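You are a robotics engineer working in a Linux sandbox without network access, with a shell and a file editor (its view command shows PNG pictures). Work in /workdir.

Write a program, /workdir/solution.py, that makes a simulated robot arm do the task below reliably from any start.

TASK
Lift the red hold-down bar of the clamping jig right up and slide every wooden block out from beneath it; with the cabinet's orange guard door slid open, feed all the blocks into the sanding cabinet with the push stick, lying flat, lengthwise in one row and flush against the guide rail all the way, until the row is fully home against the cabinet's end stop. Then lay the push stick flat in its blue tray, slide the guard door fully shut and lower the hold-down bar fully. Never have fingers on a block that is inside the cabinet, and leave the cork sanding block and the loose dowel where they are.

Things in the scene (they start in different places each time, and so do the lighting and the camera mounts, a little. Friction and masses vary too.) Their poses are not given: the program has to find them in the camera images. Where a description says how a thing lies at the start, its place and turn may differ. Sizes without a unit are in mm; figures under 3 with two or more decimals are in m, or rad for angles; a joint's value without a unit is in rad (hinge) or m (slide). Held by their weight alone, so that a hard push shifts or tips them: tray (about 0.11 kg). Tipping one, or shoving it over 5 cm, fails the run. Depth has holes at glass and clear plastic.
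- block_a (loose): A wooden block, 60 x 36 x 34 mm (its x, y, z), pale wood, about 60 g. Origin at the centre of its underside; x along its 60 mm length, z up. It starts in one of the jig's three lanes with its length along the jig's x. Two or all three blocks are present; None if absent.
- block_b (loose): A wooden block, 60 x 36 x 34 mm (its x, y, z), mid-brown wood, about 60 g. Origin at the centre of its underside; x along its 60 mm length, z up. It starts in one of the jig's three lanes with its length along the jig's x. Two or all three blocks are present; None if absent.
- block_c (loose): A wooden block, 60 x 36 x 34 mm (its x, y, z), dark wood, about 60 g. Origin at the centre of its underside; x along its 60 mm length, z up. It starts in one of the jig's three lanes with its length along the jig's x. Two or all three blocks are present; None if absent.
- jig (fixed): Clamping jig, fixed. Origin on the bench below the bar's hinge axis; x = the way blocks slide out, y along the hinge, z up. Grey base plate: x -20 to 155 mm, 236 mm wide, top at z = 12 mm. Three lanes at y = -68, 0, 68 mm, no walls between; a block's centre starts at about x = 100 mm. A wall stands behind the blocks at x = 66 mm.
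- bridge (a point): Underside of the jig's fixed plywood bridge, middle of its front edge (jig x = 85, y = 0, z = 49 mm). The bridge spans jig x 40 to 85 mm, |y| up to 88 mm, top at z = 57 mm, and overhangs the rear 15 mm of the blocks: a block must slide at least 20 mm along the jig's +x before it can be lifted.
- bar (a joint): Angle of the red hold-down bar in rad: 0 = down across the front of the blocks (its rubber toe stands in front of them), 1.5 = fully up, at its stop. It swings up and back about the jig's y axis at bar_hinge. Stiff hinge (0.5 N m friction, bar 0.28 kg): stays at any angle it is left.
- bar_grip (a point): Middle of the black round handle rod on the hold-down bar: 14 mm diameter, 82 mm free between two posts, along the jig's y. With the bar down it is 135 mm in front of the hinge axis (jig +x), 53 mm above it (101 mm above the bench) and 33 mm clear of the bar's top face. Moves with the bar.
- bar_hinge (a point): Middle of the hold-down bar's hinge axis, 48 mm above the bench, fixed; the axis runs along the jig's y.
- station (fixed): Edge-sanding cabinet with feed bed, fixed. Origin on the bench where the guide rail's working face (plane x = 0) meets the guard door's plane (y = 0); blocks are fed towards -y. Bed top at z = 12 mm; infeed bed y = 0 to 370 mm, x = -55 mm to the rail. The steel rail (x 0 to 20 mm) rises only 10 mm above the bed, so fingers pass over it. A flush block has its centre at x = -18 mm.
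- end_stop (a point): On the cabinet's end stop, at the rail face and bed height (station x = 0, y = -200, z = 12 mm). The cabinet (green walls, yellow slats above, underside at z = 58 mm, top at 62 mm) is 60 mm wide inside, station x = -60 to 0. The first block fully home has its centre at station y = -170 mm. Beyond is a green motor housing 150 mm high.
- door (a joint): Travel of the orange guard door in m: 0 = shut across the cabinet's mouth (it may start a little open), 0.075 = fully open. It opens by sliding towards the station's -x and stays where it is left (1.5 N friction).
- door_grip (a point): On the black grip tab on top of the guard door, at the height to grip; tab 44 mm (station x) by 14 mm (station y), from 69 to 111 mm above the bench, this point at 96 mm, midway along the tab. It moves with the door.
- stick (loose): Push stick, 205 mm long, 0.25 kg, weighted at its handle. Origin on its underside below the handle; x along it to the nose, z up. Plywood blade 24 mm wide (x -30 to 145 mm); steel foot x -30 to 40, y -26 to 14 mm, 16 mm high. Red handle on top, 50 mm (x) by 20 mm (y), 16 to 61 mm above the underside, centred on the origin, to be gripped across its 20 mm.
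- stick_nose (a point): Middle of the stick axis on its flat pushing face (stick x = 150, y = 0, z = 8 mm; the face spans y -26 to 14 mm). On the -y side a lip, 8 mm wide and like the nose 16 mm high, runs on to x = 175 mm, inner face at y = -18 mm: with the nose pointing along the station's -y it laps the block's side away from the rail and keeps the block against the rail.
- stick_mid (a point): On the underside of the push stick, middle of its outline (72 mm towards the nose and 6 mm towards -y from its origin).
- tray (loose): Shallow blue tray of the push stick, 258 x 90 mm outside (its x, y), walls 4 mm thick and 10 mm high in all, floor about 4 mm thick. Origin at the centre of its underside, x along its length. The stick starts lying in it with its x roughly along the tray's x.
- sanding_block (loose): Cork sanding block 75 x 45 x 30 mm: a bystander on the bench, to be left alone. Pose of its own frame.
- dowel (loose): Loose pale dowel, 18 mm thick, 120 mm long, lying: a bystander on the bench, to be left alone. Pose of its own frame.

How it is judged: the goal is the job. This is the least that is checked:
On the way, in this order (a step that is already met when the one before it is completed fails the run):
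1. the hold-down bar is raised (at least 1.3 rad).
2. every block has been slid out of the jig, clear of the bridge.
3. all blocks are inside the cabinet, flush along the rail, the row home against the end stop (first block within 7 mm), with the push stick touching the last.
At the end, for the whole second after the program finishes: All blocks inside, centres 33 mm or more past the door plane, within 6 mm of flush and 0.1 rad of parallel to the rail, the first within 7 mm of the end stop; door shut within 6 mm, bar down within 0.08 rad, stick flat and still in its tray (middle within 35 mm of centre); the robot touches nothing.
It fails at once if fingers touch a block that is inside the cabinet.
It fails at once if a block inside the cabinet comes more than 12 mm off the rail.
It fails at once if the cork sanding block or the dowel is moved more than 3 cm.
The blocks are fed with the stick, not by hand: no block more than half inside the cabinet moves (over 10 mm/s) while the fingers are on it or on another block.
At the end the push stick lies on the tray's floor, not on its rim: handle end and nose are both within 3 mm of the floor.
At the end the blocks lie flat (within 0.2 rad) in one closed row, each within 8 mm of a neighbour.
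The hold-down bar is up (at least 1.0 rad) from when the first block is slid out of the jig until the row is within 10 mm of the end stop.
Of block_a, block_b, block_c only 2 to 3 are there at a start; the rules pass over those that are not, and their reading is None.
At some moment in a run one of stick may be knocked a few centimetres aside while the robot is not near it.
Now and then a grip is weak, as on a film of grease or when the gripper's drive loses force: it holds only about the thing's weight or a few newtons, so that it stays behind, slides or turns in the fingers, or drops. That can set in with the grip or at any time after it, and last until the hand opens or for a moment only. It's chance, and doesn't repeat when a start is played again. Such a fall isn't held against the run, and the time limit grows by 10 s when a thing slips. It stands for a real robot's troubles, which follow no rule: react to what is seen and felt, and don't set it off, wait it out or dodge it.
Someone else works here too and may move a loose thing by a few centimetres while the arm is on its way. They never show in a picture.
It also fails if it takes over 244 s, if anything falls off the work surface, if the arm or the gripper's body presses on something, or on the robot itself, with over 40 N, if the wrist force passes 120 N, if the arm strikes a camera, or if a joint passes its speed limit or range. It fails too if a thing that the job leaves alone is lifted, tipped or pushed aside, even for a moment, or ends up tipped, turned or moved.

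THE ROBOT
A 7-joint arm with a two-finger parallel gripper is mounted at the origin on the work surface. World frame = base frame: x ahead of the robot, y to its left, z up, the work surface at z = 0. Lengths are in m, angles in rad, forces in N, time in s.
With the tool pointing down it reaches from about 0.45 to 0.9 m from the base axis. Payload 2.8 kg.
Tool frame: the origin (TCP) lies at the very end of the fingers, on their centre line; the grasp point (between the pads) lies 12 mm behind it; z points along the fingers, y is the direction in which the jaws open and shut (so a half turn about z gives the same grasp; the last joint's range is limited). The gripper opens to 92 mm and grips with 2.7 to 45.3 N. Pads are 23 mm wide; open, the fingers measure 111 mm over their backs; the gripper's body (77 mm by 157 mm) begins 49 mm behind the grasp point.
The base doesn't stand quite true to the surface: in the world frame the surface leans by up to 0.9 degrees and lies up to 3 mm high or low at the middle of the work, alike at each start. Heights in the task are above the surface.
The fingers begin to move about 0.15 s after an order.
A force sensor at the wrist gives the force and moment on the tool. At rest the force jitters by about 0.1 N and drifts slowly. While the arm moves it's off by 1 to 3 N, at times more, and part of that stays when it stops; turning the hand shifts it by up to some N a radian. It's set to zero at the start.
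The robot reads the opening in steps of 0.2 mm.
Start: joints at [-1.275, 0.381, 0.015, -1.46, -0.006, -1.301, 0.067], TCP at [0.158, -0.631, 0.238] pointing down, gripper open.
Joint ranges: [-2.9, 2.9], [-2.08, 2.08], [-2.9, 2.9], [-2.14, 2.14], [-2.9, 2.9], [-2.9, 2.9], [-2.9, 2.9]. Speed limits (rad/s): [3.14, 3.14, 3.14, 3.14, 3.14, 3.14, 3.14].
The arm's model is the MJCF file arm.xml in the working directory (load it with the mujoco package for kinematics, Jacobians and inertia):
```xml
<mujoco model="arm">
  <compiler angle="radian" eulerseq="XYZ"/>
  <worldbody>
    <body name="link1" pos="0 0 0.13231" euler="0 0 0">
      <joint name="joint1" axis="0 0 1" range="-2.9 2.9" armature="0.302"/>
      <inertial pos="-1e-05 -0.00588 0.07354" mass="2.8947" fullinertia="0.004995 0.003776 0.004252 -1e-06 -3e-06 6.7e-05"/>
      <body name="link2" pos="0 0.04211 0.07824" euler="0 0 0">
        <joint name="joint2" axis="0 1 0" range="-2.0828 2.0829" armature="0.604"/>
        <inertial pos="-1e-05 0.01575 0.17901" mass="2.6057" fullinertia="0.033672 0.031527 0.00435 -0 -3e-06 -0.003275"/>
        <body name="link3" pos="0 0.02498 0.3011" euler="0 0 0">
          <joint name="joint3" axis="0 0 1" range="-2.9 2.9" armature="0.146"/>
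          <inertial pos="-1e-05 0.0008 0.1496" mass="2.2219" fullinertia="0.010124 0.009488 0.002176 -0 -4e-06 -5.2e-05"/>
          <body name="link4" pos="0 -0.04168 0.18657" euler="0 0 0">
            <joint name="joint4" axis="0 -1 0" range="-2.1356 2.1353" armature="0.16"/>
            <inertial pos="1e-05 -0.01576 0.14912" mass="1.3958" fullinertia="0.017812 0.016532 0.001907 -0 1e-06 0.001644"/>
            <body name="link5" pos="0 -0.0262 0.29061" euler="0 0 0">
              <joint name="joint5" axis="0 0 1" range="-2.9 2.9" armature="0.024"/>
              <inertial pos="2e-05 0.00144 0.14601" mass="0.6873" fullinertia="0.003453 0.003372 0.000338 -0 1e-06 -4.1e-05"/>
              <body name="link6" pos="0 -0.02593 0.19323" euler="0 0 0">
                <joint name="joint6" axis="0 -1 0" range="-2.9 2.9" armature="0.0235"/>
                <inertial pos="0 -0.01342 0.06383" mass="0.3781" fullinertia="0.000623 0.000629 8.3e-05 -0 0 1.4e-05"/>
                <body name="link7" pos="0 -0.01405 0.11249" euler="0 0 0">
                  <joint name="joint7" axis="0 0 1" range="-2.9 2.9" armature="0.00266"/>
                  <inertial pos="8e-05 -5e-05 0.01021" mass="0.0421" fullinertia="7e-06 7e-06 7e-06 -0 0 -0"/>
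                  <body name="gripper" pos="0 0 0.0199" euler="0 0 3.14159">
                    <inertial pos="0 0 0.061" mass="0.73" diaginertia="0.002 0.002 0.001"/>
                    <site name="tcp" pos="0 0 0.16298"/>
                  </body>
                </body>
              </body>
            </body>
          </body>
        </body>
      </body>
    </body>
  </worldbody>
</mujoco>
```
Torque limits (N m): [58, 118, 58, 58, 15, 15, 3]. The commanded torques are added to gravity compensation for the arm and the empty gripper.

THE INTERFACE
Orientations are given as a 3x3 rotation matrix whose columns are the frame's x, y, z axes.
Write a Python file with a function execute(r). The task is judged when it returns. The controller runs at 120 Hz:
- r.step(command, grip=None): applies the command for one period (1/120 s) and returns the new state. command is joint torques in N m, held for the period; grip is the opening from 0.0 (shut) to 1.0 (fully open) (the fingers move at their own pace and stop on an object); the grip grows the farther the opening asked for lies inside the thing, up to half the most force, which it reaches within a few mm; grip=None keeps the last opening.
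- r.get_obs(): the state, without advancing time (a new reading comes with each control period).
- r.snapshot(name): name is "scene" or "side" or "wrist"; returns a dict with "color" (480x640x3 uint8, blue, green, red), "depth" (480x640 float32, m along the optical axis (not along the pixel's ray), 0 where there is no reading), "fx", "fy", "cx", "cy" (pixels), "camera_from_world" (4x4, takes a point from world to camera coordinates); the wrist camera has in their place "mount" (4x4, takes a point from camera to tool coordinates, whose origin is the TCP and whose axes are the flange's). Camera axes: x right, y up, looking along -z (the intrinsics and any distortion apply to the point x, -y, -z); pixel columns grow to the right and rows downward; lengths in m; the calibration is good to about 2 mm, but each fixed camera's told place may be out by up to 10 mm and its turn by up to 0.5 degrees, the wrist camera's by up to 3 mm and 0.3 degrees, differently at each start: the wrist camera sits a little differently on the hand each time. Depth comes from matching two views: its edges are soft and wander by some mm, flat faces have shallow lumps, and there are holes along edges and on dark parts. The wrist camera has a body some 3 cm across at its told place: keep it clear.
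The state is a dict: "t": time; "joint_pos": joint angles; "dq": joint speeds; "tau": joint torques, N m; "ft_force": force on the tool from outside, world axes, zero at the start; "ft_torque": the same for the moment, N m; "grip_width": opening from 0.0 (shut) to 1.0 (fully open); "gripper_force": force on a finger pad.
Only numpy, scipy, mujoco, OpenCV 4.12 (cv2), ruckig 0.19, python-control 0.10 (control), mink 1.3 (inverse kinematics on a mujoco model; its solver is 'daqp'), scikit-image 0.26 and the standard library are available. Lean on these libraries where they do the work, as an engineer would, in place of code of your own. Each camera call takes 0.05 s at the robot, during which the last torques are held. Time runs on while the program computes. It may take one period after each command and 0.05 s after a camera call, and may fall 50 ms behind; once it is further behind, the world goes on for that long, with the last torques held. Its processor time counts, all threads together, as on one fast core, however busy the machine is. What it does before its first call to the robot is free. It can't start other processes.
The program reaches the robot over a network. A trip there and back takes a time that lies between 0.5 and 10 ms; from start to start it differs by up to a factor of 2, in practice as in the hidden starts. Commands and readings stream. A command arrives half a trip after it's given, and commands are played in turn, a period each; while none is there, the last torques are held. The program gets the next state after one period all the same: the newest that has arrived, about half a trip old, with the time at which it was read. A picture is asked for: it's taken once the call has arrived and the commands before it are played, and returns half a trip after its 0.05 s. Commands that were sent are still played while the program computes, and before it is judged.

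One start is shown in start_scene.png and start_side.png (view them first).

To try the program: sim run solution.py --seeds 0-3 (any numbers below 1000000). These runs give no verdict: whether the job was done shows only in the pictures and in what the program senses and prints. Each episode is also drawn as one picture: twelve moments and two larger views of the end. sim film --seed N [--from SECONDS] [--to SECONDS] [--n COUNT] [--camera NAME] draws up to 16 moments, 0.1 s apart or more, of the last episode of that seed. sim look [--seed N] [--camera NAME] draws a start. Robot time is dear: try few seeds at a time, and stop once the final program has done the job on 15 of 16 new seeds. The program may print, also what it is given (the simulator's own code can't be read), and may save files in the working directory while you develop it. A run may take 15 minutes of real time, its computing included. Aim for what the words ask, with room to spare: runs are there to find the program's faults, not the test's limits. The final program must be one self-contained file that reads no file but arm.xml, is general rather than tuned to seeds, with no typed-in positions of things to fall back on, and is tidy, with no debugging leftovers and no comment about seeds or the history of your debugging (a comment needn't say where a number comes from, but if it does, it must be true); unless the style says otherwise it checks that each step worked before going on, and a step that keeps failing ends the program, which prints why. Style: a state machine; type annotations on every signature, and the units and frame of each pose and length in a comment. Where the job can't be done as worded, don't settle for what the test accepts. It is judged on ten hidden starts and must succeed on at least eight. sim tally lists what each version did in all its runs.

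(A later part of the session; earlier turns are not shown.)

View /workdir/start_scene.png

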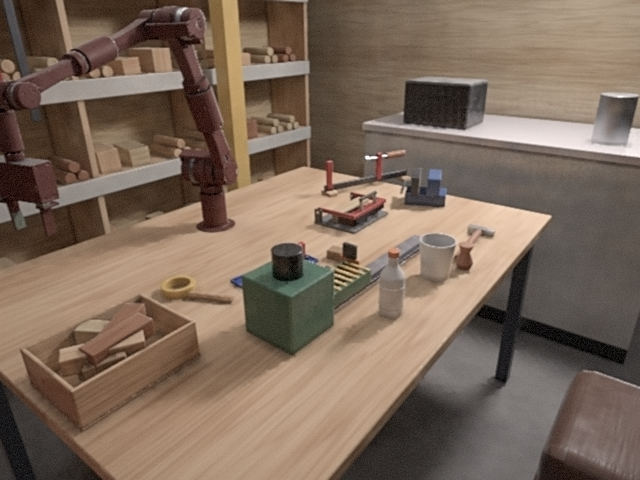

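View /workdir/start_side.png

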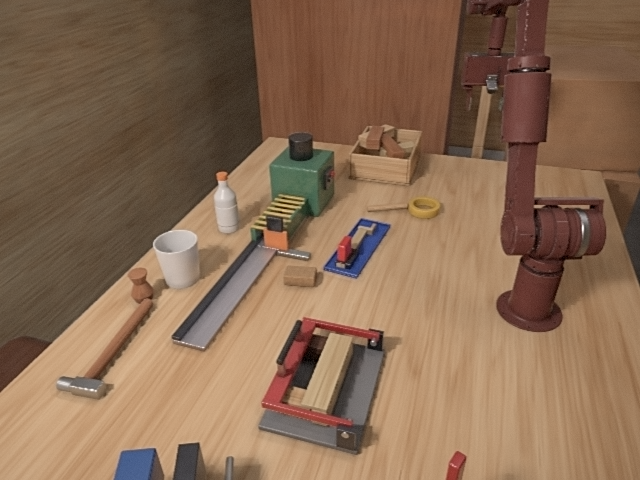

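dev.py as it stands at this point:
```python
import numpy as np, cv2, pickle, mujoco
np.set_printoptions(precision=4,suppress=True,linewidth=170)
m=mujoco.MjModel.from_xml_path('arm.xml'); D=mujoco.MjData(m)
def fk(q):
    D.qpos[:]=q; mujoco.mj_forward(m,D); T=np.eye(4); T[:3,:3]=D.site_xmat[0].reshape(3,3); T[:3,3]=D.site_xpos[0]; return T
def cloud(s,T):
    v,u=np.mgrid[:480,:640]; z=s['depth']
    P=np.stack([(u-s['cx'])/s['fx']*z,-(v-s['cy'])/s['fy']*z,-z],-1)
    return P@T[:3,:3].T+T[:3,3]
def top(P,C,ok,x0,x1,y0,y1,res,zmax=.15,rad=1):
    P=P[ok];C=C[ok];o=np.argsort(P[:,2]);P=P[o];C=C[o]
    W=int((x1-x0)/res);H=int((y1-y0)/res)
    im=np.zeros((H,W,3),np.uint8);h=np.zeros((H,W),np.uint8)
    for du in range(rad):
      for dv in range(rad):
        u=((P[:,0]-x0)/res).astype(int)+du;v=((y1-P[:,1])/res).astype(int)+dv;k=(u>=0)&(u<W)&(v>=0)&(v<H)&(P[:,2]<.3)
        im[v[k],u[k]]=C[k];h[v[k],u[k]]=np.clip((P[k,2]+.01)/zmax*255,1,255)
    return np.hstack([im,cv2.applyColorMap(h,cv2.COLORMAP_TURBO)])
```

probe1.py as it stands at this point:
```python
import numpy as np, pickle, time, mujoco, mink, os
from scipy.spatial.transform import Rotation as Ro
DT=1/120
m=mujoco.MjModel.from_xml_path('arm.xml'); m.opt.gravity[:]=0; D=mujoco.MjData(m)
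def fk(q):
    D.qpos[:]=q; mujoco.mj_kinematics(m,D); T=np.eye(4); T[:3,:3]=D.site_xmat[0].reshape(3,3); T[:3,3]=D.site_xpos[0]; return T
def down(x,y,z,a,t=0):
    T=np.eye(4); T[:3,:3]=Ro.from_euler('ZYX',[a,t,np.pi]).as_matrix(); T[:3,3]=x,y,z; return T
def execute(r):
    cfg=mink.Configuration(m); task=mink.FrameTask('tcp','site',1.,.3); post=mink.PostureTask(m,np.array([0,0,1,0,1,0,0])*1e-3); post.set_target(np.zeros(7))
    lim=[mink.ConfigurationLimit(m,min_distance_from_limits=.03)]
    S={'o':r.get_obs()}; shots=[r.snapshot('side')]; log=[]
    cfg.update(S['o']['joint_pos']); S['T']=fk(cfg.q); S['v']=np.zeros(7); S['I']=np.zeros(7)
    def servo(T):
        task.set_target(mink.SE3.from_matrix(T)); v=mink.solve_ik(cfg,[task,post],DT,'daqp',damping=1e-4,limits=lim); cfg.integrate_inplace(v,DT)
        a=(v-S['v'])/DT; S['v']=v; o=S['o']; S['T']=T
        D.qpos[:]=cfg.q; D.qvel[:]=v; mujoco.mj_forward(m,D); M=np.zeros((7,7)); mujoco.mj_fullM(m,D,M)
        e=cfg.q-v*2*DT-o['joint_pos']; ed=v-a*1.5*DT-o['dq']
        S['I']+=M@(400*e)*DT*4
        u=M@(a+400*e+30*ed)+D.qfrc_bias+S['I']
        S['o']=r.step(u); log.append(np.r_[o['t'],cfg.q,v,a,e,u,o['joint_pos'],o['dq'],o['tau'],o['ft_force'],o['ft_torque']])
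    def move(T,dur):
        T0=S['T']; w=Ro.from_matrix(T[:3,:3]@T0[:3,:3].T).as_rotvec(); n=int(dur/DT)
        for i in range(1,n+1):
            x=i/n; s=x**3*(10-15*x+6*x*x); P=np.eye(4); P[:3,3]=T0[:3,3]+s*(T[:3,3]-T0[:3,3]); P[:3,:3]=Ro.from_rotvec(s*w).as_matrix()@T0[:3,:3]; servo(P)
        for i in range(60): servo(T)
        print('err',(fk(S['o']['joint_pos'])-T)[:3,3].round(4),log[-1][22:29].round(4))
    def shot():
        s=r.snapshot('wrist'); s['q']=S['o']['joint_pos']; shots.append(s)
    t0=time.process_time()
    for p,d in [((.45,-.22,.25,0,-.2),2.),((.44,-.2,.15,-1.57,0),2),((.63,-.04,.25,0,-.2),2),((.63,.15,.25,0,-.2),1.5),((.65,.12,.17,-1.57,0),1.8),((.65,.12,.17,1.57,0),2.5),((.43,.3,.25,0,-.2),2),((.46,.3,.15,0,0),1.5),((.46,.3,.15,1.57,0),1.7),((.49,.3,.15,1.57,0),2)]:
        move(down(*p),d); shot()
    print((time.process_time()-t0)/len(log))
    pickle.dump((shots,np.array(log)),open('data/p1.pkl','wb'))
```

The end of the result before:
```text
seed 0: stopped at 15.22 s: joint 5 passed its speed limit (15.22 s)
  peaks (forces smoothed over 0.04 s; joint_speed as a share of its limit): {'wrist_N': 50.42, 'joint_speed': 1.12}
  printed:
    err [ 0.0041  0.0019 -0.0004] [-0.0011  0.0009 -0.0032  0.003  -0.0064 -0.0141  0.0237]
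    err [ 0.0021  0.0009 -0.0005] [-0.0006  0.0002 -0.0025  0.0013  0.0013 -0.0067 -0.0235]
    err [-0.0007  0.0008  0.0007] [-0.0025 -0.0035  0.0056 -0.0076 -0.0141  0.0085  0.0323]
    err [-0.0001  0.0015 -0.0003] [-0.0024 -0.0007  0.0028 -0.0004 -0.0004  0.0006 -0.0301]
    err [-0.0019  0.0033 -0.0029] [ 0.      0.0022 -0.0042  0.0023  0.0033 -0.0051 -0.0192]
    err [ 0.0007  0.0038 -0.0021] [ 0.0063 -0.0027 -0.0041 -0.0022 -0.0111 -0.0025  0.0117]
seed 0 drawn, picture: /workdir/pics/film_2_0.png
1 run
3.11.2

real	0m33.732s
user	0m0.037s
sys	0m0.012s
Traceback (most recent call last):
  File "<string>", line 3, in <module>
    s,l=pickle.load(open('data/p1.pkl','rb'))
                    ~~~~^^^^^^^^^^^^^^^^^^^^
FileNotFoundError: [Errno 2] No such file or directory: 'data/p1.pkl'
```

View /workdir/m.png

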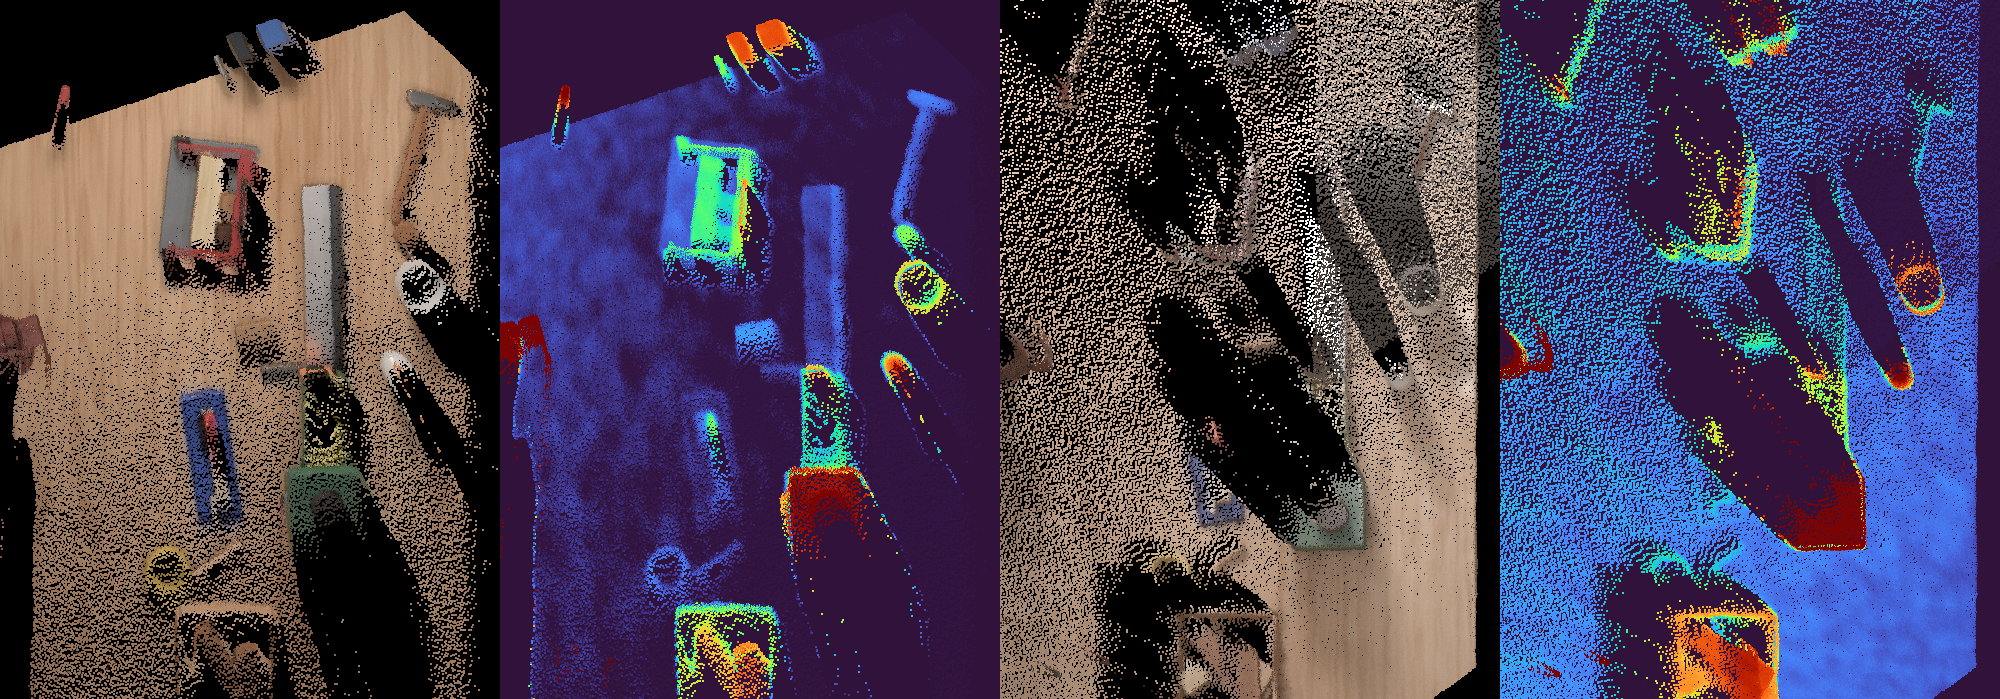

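```bash
cd /workdir; python - <<'E'
s=open('probe1.py').read()
s=s.replace("        move(down(*p),d); shot()\n","        try: move(down(*p),d); shot()\n        except BaseException as e:\n            pickle.dump((shots,np.array(log)),open('data/p1.pkl','wb')); print(repr(e)); raise\n        if abs(S['o']['t'])>100: break\n")
s=s.replace("        S['o']=r.step(u);","        if np.abs(o['dq'][:6]).max()>1.8: raise RuntimeError('fast')\n        S['o']=r.step(u);")
open('probe1.py','w').write(s)
E
sim run probe1.py --seeds 0
cat > pl.py <<'E'
from dev import *
import sys,matplotlib.pyplot as plt
s,l=pickle.load(open('data/p1.pkl','rb'))
t=l[:,0];g=lambda k:l[:,1+7*k:8+7*k]
f,a=plt.subplots(7,3,figsize=(22,14))
for j in range(7):
    a[j,0].plot(t,g(3)[:,j]);a[j,1].plot(t,g(1)[:,j],t,g(6)[:,j]);a[j,2].plot(t,g(4)[:,j])
plt.tight_layout();plt.savefig('m.png',dpi=85);print(np.unique(np.diff(t).round(4),return_counts=True))
E
python pl.py
```

View /workdir/m.png

```text
seed 0: stopped at 7.76 s: the program stopped with an error, or used up its computing time (7.76 s)
  peaks (forces smoothed over 0.04 s; joint_speed as a share of its limit): {'wrist_N': 30.06, 'joint_speed': 0.58}
  printed:
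    Traceback (most recent call last):
      File "/workdir/probe1.py", line 33, in execute
        try: move(down(*p),d); shot()
             ~~~~^^^^^^^^^^^^
      File "/workdir/probe1.py", line 26, in move
        x=i/n; s=x**3*(10-15*x+6*x*x); P=np.eye(4); P[:3,3]=T0[:3,3]+s*(T[:3,3]-T0[:3,3]); P[:3,:3]=Ro.from_rotvec(s*w).as_matrix()@T0[:3,:3]; servo(P)
                                                                                                                                               ~~~~~^^^
      File "/workdir/probe1.py", line 21, in servo
        if np.abs(o['dq'][:6]).max()>1.8: raise RuntimeError('fast')
                                          ^^^^^^^^^^^^^^^^^^^^^^^^^^
    RuntimeError: fast
    err [ 0.0041  0.0019 -0.0004] [-0.0011  0.0009 -0.0032  0.003  -0.0064 -0.0141  0.0237]
    err [ 0.0021  0.0009 -0.0005] [-0.0006  0.0002 -0.0025  0.0013  0.0013 -0.0067 -0.0235]
    err [-0.0007  0.0008  0.0007] [-0.0025 -0.0035  0.0056 -0.0076 -0.0141  0.0085  0.0323]
    RuntimeError('fast')
seed 0 drawn, picture: /workdir/pics/film_3_0.png
1 run
(array([0.0083, 0.0084, 0.0667, 0.075 ]), array([599, 298,   3,   1]))
```

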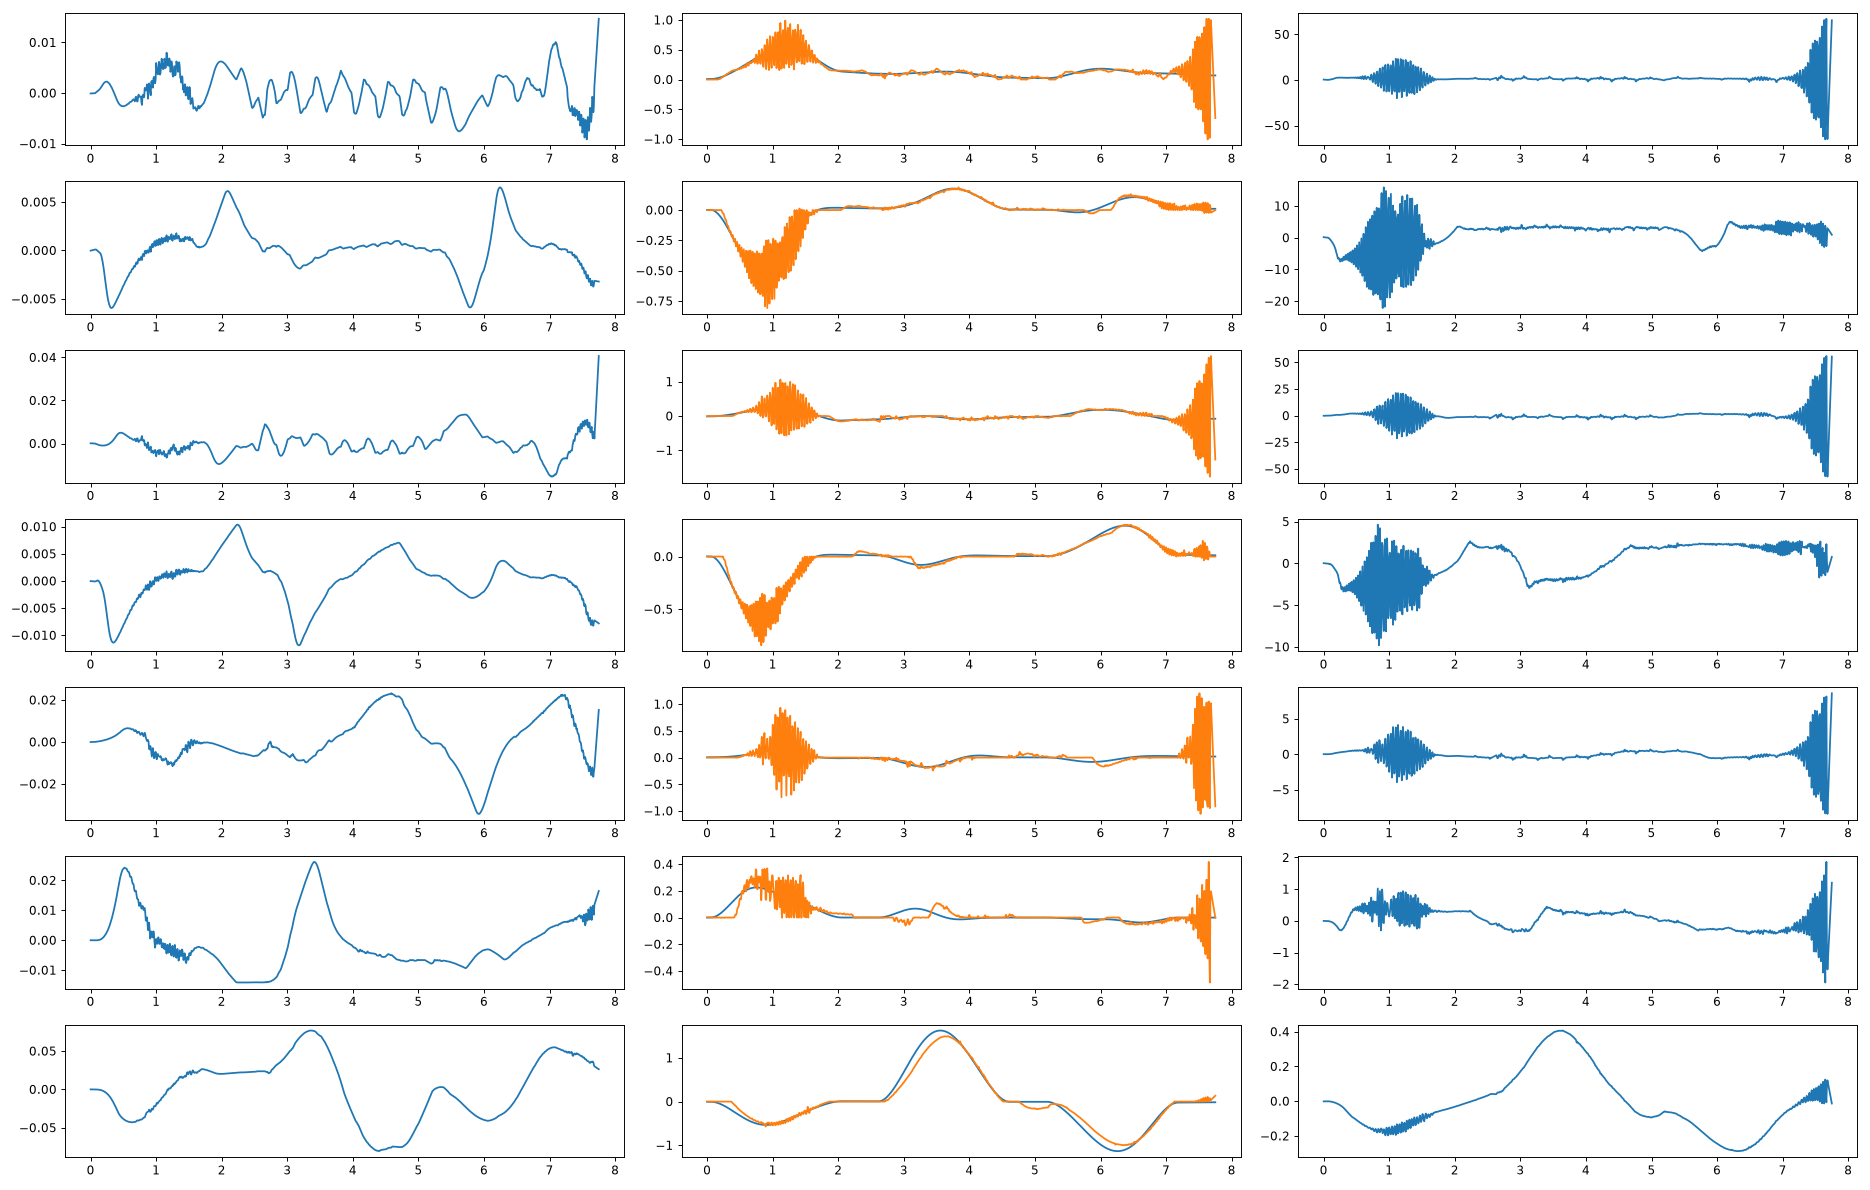

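```bash
cd /workdir; cat > pl2.py <<'E'
from dev import *
import sys,matplotlib.pyplot as plt
s,l=pickle.load(open('data/p1.pkl','rb'))
t=l[:,0];g=lambda k:l[:,1+7*k:8+7*k]
u,q,dq,tau=g(4),g(5),g(6),g(7)
G=[]
for x in q: fk(x);G.append(D.qfrc_bias.copy())
G=np.array(G)
f,a=plt.subplots(7,3,figsize=(22,14))
k=(t>1.0)&(t<1.4);k2=(t>0.1)&(t<2.5)
for j in range(7):
    a[j,0].plot(t[k],dq[k,j],'.-',t[k],np.gradient(q[:,j],t)[k],'.-');a[j,1].plot(t[k],u[k,j],'.-',t[k],(tau-G)[k,j],'.-')
    th=np.cumsum(dq[k2,j])/120-dq[k2,j]/240
    a[j,2].plot(t[k2],th-(q[k2,j]-q[k2,j][0]))
plt.tight_layout();plt.savefig('m.png',dpi=85)
k=(t>7.4)&(t<7.68)
for k in ((t>7.4)&(t<7.68),(t>.8)&(t<1.4)):
  w=np.hanning(k.sum());fs=np.arange(10,40,.1)
  for j in range(7):
    F=lambda x,f:(np.exp(-2j*np.pi*f*t[k])*w*(x[k,j]-np.polyval(np.polyfit(t[k],x[k,j],2),t[k]))).sum()
    f0=fs[np.argmax([abs(F(dq,f)) for f in fs])];W=2*np.pi*f0
    U=F(u,f0);print(j,round(f0,1),[(round(abs(z),3),round(np.degrees(np.angle(z)))) for z in (F(dq,f0)*1j*W/U,-F(q,f0)*W*W/U,F(tau-G,f0)/U)])
E
python pl2.py
```

View /workdir/m.png

```text
0 29.3 [(np.float64(2.814), -93), (np.float64(1.082), 115), (np.float64(0.64), 113)]
1 30.1 [(np.float64(2.259), -88), (np.float64(2.408), 50), (np.float64(0.769), 127)]
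2 29.2 [(np.float64(5.472), -89), (np.float64(1.12), -107), (np.float64(0.637), 126)]
3 30.5 [(np.float64(9.983), -131), (np.float64(10.828), -58), (np.float64(0.308), 6)]
4 29.2 [(np.float64(28.624), -78), (np.float64(4.967), 176), (np.float64(0.756), 132)]
5 28.8 [(np.float64(32.615), -92), (np.float64(42.246), 33), (np.float64(0.476), 123)]
6 29.1 [(np.float64(121.461), -99), (np.float64(258.591), -116), (np.float64(0.626), 173)]
0 26.0 [(np.float64(2.936), -94), (np.float64(1.747), 113), (np.float64(0.404), 113)]
1 28.0 [(np.float64(2.673), -94), (np.float64(0.557), 117), (np.float64(0.659), 116)]
2 26.3 [(np.float64(6.198), -89), (np.float64(1.031), -86), (np.float64(0.43), 126)]
3 27.7 [(np.float64(4.695), -85), (np.float64(2.993), -128), (np.float64(0.695), 153)]
4 26.5 [(np.float64(31.034), -86), (np.float64(5.325), -74), (np.float64(0.413), 140)]
5 28.0 [(np.float64(51.872), -109), (np.float64(117.913), 6), (np.float64(0.408), 52)]
6 26.2 [(np.float64(214.518), -103), (np.float64(711.927), -58), (np.float64(0.149), -87)]
```

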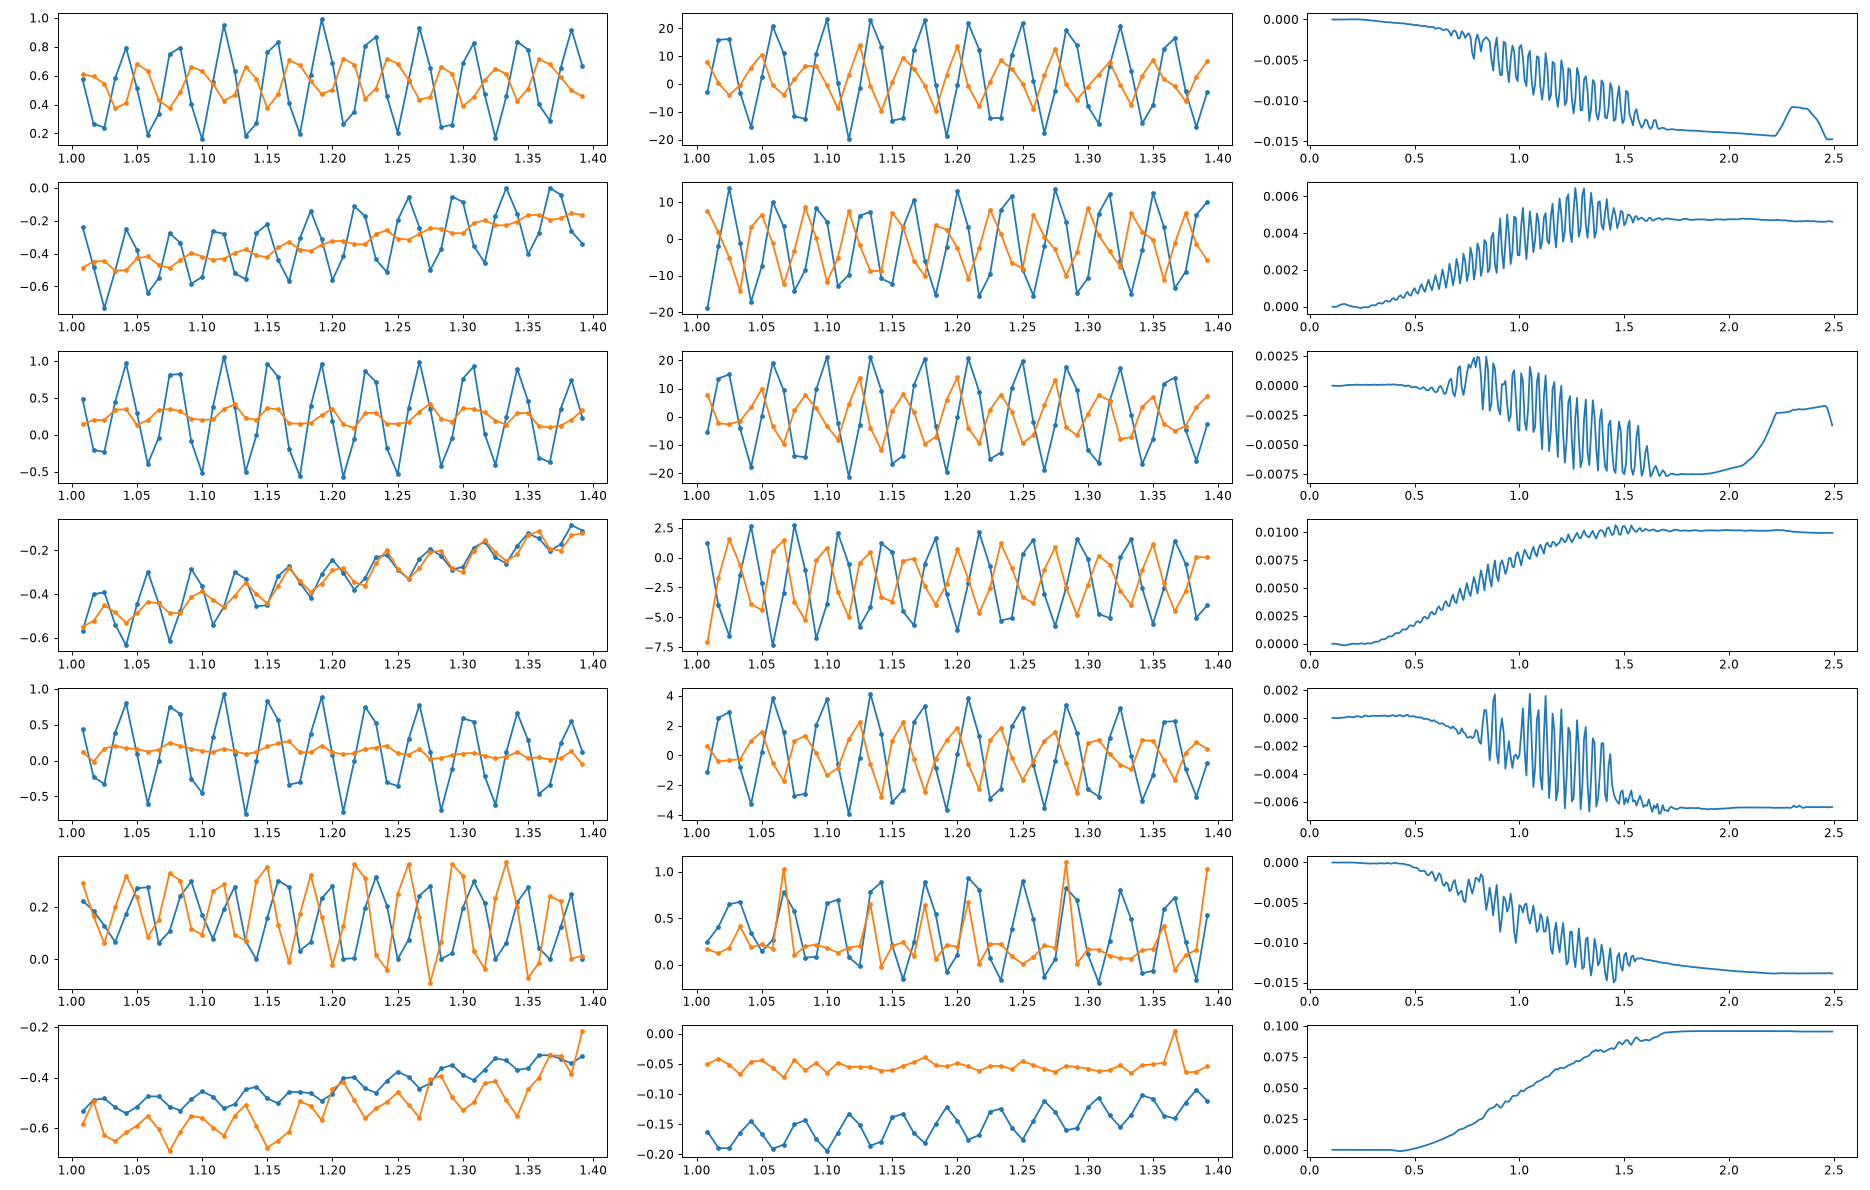

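```bash
cd /workdir; cat > fr.py <<'E'
from dev import *
from scipy.ndimage import gaussian_filter1d as gf
import matplotlib.pyplot as plt
s,l=pickle.load(open('data/p1.pkl','rb'))
l=l[l[:,0]<7.3];t=l[:,0];g=lambda k:l[:,1+7*k:8+7*k]
u,q,dq,tau=g(4),g(5),g(6),g(7)
v=gf(q,4,axis=0,order=1)*120;a=gf(v,2,axis=0,order=1)*120
G=[];ID=[]
for x,vv,aa in zip(q,v,a):
    D.qvel[:]=0;fk(x);G.append(D.qfrc_bias.copy());D.qvel[:]=vv;D.qacc[:]=aa;mujoco.mj_inverse(m,D);ID.append(D.qfrc_inverse-G[-1])
G=np.array(G);ID=np.array(ID)
f,ax=plt.subplots(2,4,figsize=(20,9));ax=ax.ravel()
for j in range(7):
    ax[j].plot(v[:,j],(gf(u,4.5,axis=0)-ID)[:,j],'.',v[:,j],(gf(tau-G,4.5,axis=0)-ID)[:,j],'.');ax[j].grid()
ax[7].plot(t,gf(l[:,57:60],4,axis=0))
plt.tight_layout();plt.savefig('m.png',dpi=85)
cv2.imwrite('m2.png',np.hstack([i['color'] for i in s[1:4]]))
print(q[::60])
E
python fr.py
```

View /workdir/m.png

View /workdir/m2.png

```text
[[-1.2765  0.3837  0.0176 -1.4626 -0.0031 -1.2983  0.0675]
 [-1.2295  0.3116  0.0308 -1.5529 -0.0014 -1.2818  0.0367]
 [-1.041   0.0662  0.1355 -1.8376  0.0608 -1.1516 -0.2352]
 [-0.773  -0.0548  0.2409 -1.953   0.1076 -1.079  -0.4562]
 [-0.6517 -0.0569  0.2274 -1.9548  0.1095 -1.054  -0.4892]
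 [-0.5869 -0.0438  0.1662 -1.9426  0.1079 -1.0496 -0.4892]
 [-0.5416 -0.0297  0.1296 -1.9401  0.0804 -1.0578 -0.3409]
 [-0.4759  0.0219  0.1274 -1.9818 -0.0076 -1.0381  0.3706]
 [-0.4194  0.1024  0.0878 -1.9883 -0.0312 -1.0279  1.1289]
 [-0.3943  0.1277  0.0538 -1.9883 -0.0308 -1.0263  1.3103]
 [-0.3779  0.1305  0.0426 -1.9806 -0.0073 -1.0249  1.2556]
 [-0.3403  0.131   0.0443 -1.9588 -0.001  -1.0252  1.1545]
 [-0.2656  0.1272  0.1411 -1.8709 -0.0434 -1.0358  0.7389]
 [-0.1966  0.1789  0.198  -1.7308 -0.0653 -1.0539  0.1746]
 [-0.1465  0.2045  0.1747 -1.6775 -0.0651 -1.069  -0.0154]]
```

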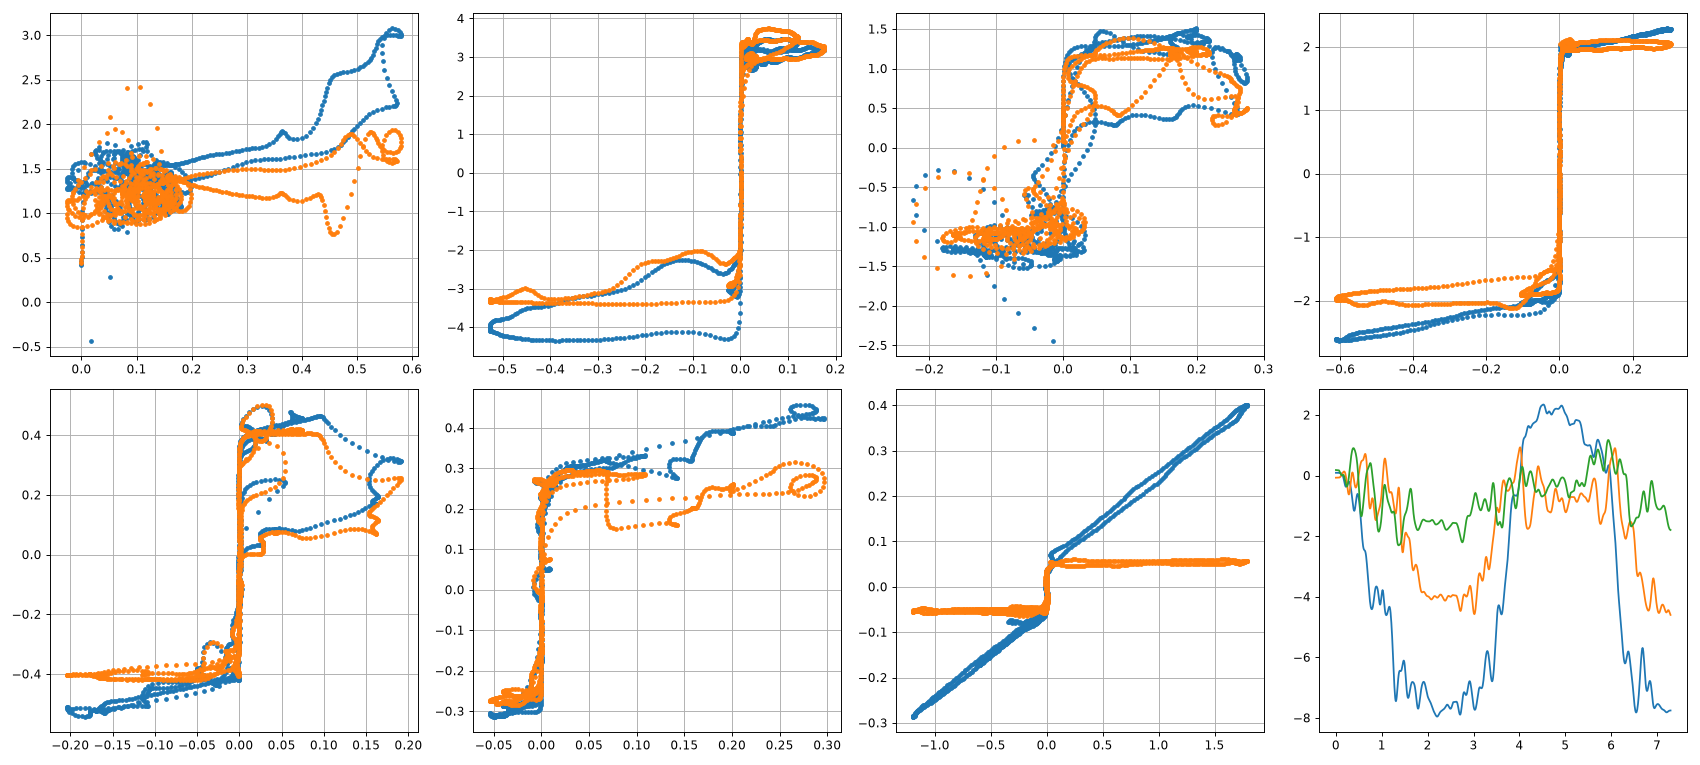

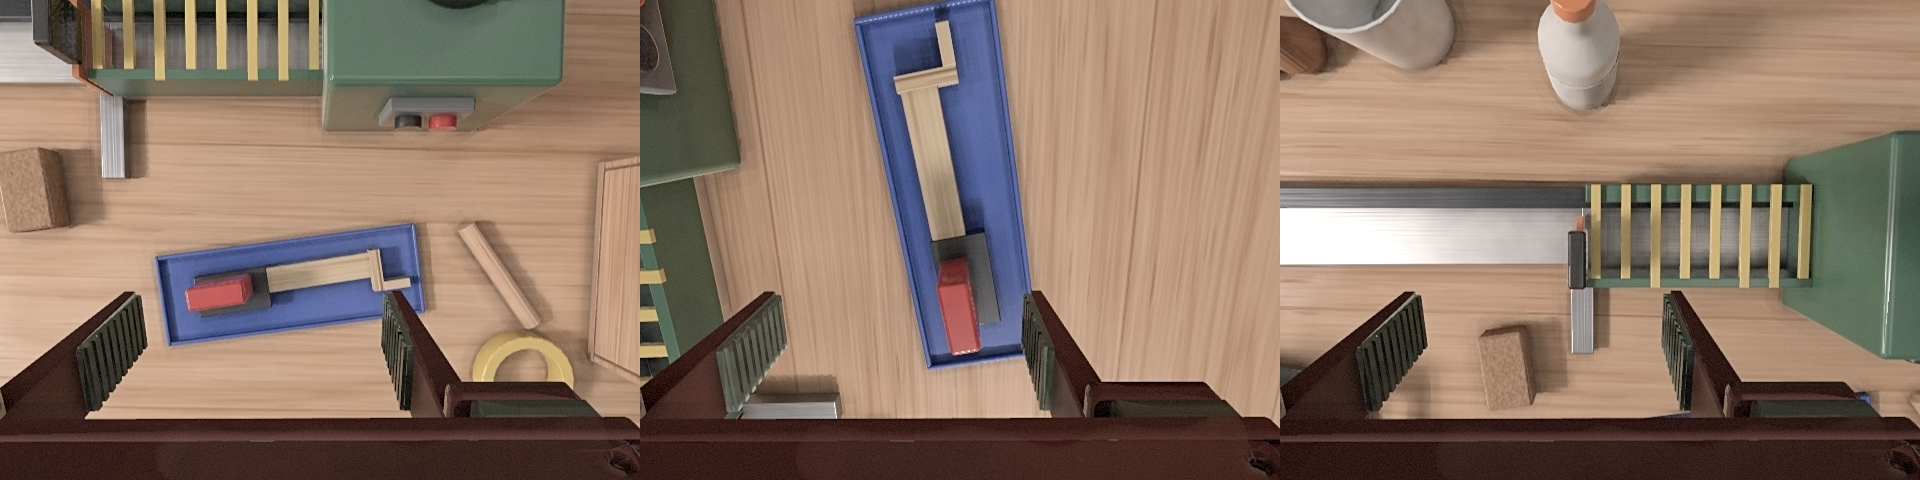

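```bash
cd /workdir; mkdir -p src; cat > src/0_head.py <<'E'
"""Feed the blocks of a clamping jig into a sanding cabinet with a push stick.

Units: m, rad, s, N and N m throughout, except where a comment says px (pixels).
A Pose is a 4x4 matrix that takes points from a thing's own frame to the world
frame, unless its comment names another frame. The things' own frames are those
of the task; the bench frame is the world frame leant and raised onto the surface.
"""
from __future__ import annotations

import enum
import itertools
from collections import Counter, deque
from collections.abc import Callable, Sequence
from dataclasses import dataclass
from typing import Any

import cv2
import mink
import mujoco
import numpy as np
import ruckig
from scipy import ndimage
from scipy.interpolate import PchipInterpolator
from scipy.optimize import least_squares
from scipy.spatial.transform import Rotation

Array = np.ndarray
Pose = np.ndarray
X, Y, Z = np.eye(3)


class StepFailed(Exception):
    """A step did not have the effect that it should have had."""


# ---------------------------------------------------------------- geometry

def pose(x: float = 0.0, y: float = 0.0, z: float = 0.0, yaw: float = 0.0) -> Pose:
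    """A frame at x, y, z (m), turned by yaw (rad) about its parent's z."""
    c, s = np.cos(yaw), np.sin(yaw)
    return np.array([[c, -s, 0, x], [s, c, 0, y], [0, 0, 1, z], [0, 0, 0, 1.0]])


def turn(rotvec: Array) -> Pose:
    """A frame turned by a rotation vector (rad, parent's axes)."""
    frame = np.eye(4)
    frame[:3, :3] = cv2.Rodrigues(np.asarray(rotvec, float))[0]
    return frame


def inverse(frame: Pose) -> Pose:
    return np.linalg.inv(frame)


def apply(frame: Pose, points: Array | Sequence[float]) -> Array:
    """Take points (m) from a frame to its parent."""
    return np.asarray(points) @ frame[:3, :3].T + frame[:3, 3]


def shifted(frame: Pose, offset: Array) -> Pose:
    """The frame moved by an offset (m, parent's axes)."""
    return pose(*offset) @ frame


def yaw_of(frame: Pose) -> float:
    """Heading (rad) of the frame's x axis in its parent."""
    return float(np.arctan2(frame[1, 0], frame[0, 0]))


def wrap(angle: float, period: float = 2 * np.pi) -> float:
    return (angle + period / 2) % period - period / 2


def hand(x: float, y: float, z: float, yaw: float = 0.0, lean: float = 0.0) -> Pose:
    """Tool pose in a z-up frame: TCP at x, y, z (m), fingers down, the camera's side
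    towards yaw (rad), and the wrist leant towards that side by lean (rad)."""
    return pose(x, y, z, yaw) @ turn(lean * Y) @ turn(np.pi * X)


E
cat > src/1_arm.py <<'E'
# ---------------------------------------------------------------- motion

DT = 1 / 120                    # s, control period
JAW_SPAN = 0.092                # m, tool y, full opening
COULOMB = np.array([1.2, 3.0, 1.1, 1.9, 0.38, 0.26, 0.05])      # N m, joint friction
VISCOUS = np.array([1.0, 1.5, 1.0, 1.0, 0.6, 0.5, 0.19])        # N m s/rad
JOINT_SPRING = np.array([150, 150, 150, 150, 40, 40, 7.0])      # N m/rad
JOINT_DAMPER = np.array([4, 4, 3, 3, 0.4, 0.4, 0.04])           # N m s/rad
MODAL_SPRING, MODAL_DAMPER = 500.0, 36.0                        # 1/s^2, 1/s: times the inertia
INTEGRAL_RATE = 5.0             # 1/s
JOINT_SPEED = 2.0               # rad/s, the most that a planned move uses
JOINT_MARGIN = 0.03             # rad, kept from the ends of the joint ranges

Path = Callable[[float], Pose]  # progress 0..1 -> tool pose (world)
Stop = Callable[[], bool]


class Kinematics:
    """Inverse kinematics that keeps the elbow up."""

    def __init__(self, model: mujoco.MjModel) -> None:
        self.config = mink.Configuration(model)
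        self.reach = mink.FrameTask("tcp", "site", position_cost=1.0, orientation_cost=0.2)
        self.elbow = mink.PostureTask(model, cost=0.1 * np.eye(7)[2], gain=0.05)
        self.elbow.set_target(np.zeros(7))
        self.limits = [mink.ConfigurationLimit(model, gain=0.5, min_distance_from_limits=JOINT_MARGIN)]

    def advance(self, tool: Pose) -> Array:
        """One step towards a tool pose (world); returns the joint angles (rad)."""
        self.reach.set_target(mink.SE3.from_matrix(tool))
        speed = mink.solve_ik(self.config, [self.reach, self.elbow], DT, "daqp",
                              damping=1e-6, limits=self.limits)
        self.config.integrate_inplace(speed, DT)
        return self.config.q


class Arm:
    """Torque control along Cartesian paths, the gripper and the wrist force."""

    def __init__(self, robot: Any) -> None:
        self.robot = robot
        self.model = mujoco.MjModel.from_xml_path("arm.xml")
        self.model.opt.gravity[:] = 0           # the robot compensates gravity itself
        self.data = mujoco.MjData(self.model)
        self.ik = Kinematics(self.model)
        self.state = self.previous = robot.get_obs()
        self.angles = np.array(self.state["joint_pos"])     # rad, reference
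        self.speeds = np.zeros(7)                           # rad/s, reference
        self.integral = np.zeros(7)                         # N m
        self.ik.config.update(self.angles)
        self.target = self.tool()                           # tool pose (world), reference
        self.opening = JAW_SPAN                             # m, as ordered
        self.forces: deque[Array] = deque([np.zeros(3)], maxlen=24)     # N, world
        self.force_zero = np.zeros(3)                       # N, world

    @property
    def time(self) -> float:
        return float(self.state["t"])

    @property
    def width(self) -> float:
        """Measured opening (m)."""
        return float(self.state["grip_width"]) * JAW_SPAN

    def tool(self) -> Pose:
        """Measured tool pose (world)."""
        self.data.qpos[:] = self.state["joint_pos"]
        mujoco.mj_kinematics(self.model, self.data)
        frame = pose(*self.data.site_xpos[0])
        frame[:3, :3] = self.data.site_xmat[0].reshape(3, 3)
        return frame

    def force(self) -> Array:
        """Smoothed force on the tool (N, world) since the last tare."""
        return np.mean(list(self.forces)[-5:], axis=0) - self.force_zero

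    def tare(self) -> None:
        self.force_zero = np.mean(self.forces, axis=0)

    def servo(self, tool: Pose) -> None:
        """Track a tool pose (world) for one period."""
        angles = self.ik.advance(tool)
        speeds = (angles - self.angles) / DT
        accel = np.clip((speeds - self.speeds) / DT, -12, 12)
        self.target, self.angles, self.speeds = tool, angles, speeds
        self.data.qpos[:], self.data.qvel[:] = angles, speeds
        mujoco.mj_forward(self.model, self.data)
        inertia = np.zeros((7, 7))
        mujoco.mj_fullM(self.model, self.data, inertia)

        # The joints are elastic, and dq is the motors' speed. Damping the joint
        # momentum of link and motor together leaves their resonance unexcited.
        now, before = self.state, self.previous
        wanted = speeds - 2 * DT * accel
        motor_lag = wanted - (now["dq"] + before["dq"]) / 2
        elapsed = now["t"] - before["t"]
        link_lag = wanted - (now["joint_pos"] - before["joint_pos"]) / elapsed if elapsed > 0 else motor_lag
        momentum_lag = inertia @ link_lag + self.model.dof_armature * (motor_lag - link_lag)

        error = angles - 2 * DT * speeds - now["joint_pos"]
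        spring = MODAL_SPRING * inertia @ error + JOINT_SPRING * error
        self.integral = np.clip(self.integral + INTEGRAL_RATE * DT * spring, -3 * COULOMB, 3 * COULOMB)
        friction = 0.85 * COULOMB * np.tanh((speeds + 4 * error) / 0.006) + VISCOUS * speeds
        self.send(inertia @ accel + self.data.qfrc_bias + friction + spring + self.integral
                  + MODAL_DAMPER * momentum_lag + JOINT_DAMPER * (wanted - now["dq"]))

    def send(self, torques: Array) -> None:
        self.previous, self.state = self.state, self.robot.step(torques, self.opening / JAW_SPAN)
        self.forces.append(self.state["ft_force"])

    def hold(self, seconds: float) -> None:
        for _ in range(round(seconds / DT)):
            self.servo(self.target)

    def follow(self, path: Path, speed: float, stop: Stop | None = None) -> bool:
        """Run along a path from rest to rest at up to speed (m/s); True if stop ended it."""
        samples = [path(s) for s in np.linspace(0, 1, 9)]
        steps = [inverse(a) @ b for a, b in itertools.pairwise(samples)]
        length = 8 * max(np.linalg.norm(step[:3, 3]) for step in steps) + 1e-4                  # m
        angle = 8 * max(np.linalg.norm(cv2.Rodrigues(step[:3, :3])[0]) for step in steps) + 1e-4  # rad
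        limits = ruckig.InputParameter(1)
        limits.target_position = [1.0]
        limits.max_velocity = [min(speed / length, 1.4 / angle)]
        limits.max_acceleration = [min(1.0 / length, 4.0 / angle)]
        limits.max_jerk = [min(5.0 / length, 20.0 / angle)]
        profile = ruckig.Trajectory(1)
        ruckig.Ruckig(1).calculate(limits, profile)
        for t in np.arange(DT, profile.duration + DT, DT):
            self.servo(path(profile.at_time(min(t, profile.duration))[0][0]))
            if stop is not None and stop():
                return True
        return False

    def move(self, goal: Pose, speed: float = 0.4, stop: Stop | None = None) -> bool:
        """Go straight to a tool pose (world) at up to speed (m/s); True if stop ended it."""
        start = self.target
        spin = wrist_heading(goal) - wrist_heading(start)
        rest = cv2.Rodrigues(start[:3, :3].T @ pose(yaw=-spin)[:3, :3] @ goal[:3, :3])[0].ravel()

        def path(s: float) -> Pose:
            frame = pose(yaw=s * spin) @ start @ turn(s * rest)
            frame[:3, 3] = (1 - s) * start[:3, 3] + s * goal[:3, 3]
            return frame

        return self.follow(path, speed, stop)


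def wrist_heading(tool: Pose) -> float:
    """Yaw (rad, world) of a tool pose, counted so that the last joint stays in its range."""
    bearing = float(np.arctan2(tool[1, 3], tool[0, 3]))
    return bearing + wrap(yaw_of(tool) - bearing)


E
cat > mock.py <<'E'
import numpy as np, mujoco, sys
np.set_printoptions(precision=2,suppress=True,linewidth=170)
class Mock:
    def __init__(s,trip,ks=1,fs=1):
        s.m=mujoco.MjModel.from_xml_path('arm.xml');s.J=s.m.dof_armature.copy();s.m.dof_armature[:]=s.J*.05
        s.m.dof_frictionloss[:]=np.array([1.25,3.2,1.15,2,.4,.28,.053])*fs;s.m.dof_solref[:]=[.002,1];s.m.dof_solimp[:,:2]=.999
        s.n=20;s.h=s.m.opt.timestep=1/120/s.n;s.d=mujoco.MjData(s.m);s.g=mujoco.MjData(s.m)
        s.d.qpos[:]=[-1.275,.381,.015,-1.46,-.006,-1.301,.067];s.th=s.d.qpos.copy();s.w=np.zeros(7)
        s.k=np.array([8000,14000,5000,5000,900,900,150.])*ks;s.c=2*.06*np.sqrt(s.k*s.J);s.b=np.array([1,1.5,1,1,.6,.5,.2]);s.U=[np.zeros(7)]*int(trip/s.h);s.log=[]
        for i in range(60): s.step(np.zeros(7))
    def get_obs(s): return dict(t=s.d.time,joint_pos=s.d.qpos+np.random.randn(7)*5e-6,dq=s.w+np.random.randn(7)*7e-4,ft_force=np.zeros(3),grip_width=1)
    def step(s,u,g=None):
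        s.U+=[u]*s.n;s.g.qpos[:]=s.d.qpos;mujoco.mj_forward(s.m,s.g)
        for i in range(s.n):
            x=s.th-s.d.qpos;z=x-np.clip(x,-.002,.002);t=s.k*z+(z!=0)*s.c*(s.w-s.d.qvel)
            s.w=s.w+s.h*(s.U.pop(0)+s.g.qfrc_bias-t-s.b*s.w)/s.J;s.th=s.th+s.h*s.w;s.d.qfrc_applied[:]=t;mujoco.mj_step(s.m,s.d)
        s.log.append(u);return s.get_obs()
import types
def run(trip,ks=1,fs=1,**kw):
    S=types.ModuleType('S');sys.modules['S']=S;exec(open('src/0_head.py').read()+open('src/1_arm.py').read(),S.__dict__);S.__dict__.update(kw)
    r=Mock(trip,ks,fs);a=S.Arm(r);out=[]
    for p,v in [((.45,-.22,.25,0,-.2),.4),((.7,.12,.1,-1.57),.4),((.7,.12,.06,-1.57),.03),((.71,.12,.06,-1.57),.01),((.71,0,.06,-1.57),.06)]:
        E=[];e=lambda:np.linalg.norm((a.tool()-a.target)[:3,3])*1e3
        a.move(S.hand(*p),v,lambda:E.append(e()));a.hold(.3);out+=[max(E),e()]
    print(trip,ks,fs,kw,np.array(out),'hf',np.abs(np.diff(r.log,2,axis=0)).mean(0))
if __name__=='__main__':
  for t in (.001,.005,.011):
    for ks in (.6,1.6): run(t,ks)
  run(.011,1,.6);run(.011,1,1.4);run(.017)
E
python mock.py
```

```text
0.001 0.6 1 {} [3.79 0.46 3.61 0.17 0.71 0.14 1.01 0.02 0.74 0.1 ] hf [0.13 0.17 0.09 0.08 0.01 0.01 0.  ]
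0.001 1.6 1 {} [3.71 0.47 3.64 0.21 0.74 0.16 1.05 0.02 0.77 0.1 ] hf [0.14 0.17 0.09 0.08 0.02 0.01 0.  ]
0.005 0.6 1 {} [3.84 0.5  3.65 0.19 0.68 0.12 0.98 0.04 0.73 0.1 ] hf [0.12 0.16 0.08 0.08 0.01 0.01 0.  ]
0.005 1.6 1 {} [3.76 0.5  3.7  0.26 0.72 0.13 1.02 0.09 0.75 0.14] hf [0.12 0.17 0.09 0.07 0.01 0.01 0.  ]
0.011 0.6 1 {} [3.9  0.5  3.85 0.1  0.68 0.06 0.88 0.17 0.75 0.11] hf [0.16 0.18 0.32 0.1  0.02 0.01 0.  ]
0.011 1.6 1 {} [3.9  0.51 3.8  0.25 0.64 0.08 0.92 0.08 0.68 0.16] hf [0.13 0.17 0.09 0.07 0.01 0.01 0.  ]
0.011 1 0.6 {} [3.28 0.21 3.51 0.12 0.63 0.07 0.53 0.05 0.71 0.11] hf [0.12 0.17 0.17 0.09 0.02 0.01 0.  ]
0.011 1 1.4 {} [3.28 0.27 4.79 0.47 1.61 0.07 2.16 0.12 1.76 0.14] hf [0.15 0.18 0.22 0.09 0.02 0.01 0.  ]
0.017 1 1 {} [4.03 0.44 3.96 0.08 0.71 0.22 0.8  0.12 0.91 0.17] hf [0.15 0.18 0.14 0.08 0.02 0.01 0.  ]
```

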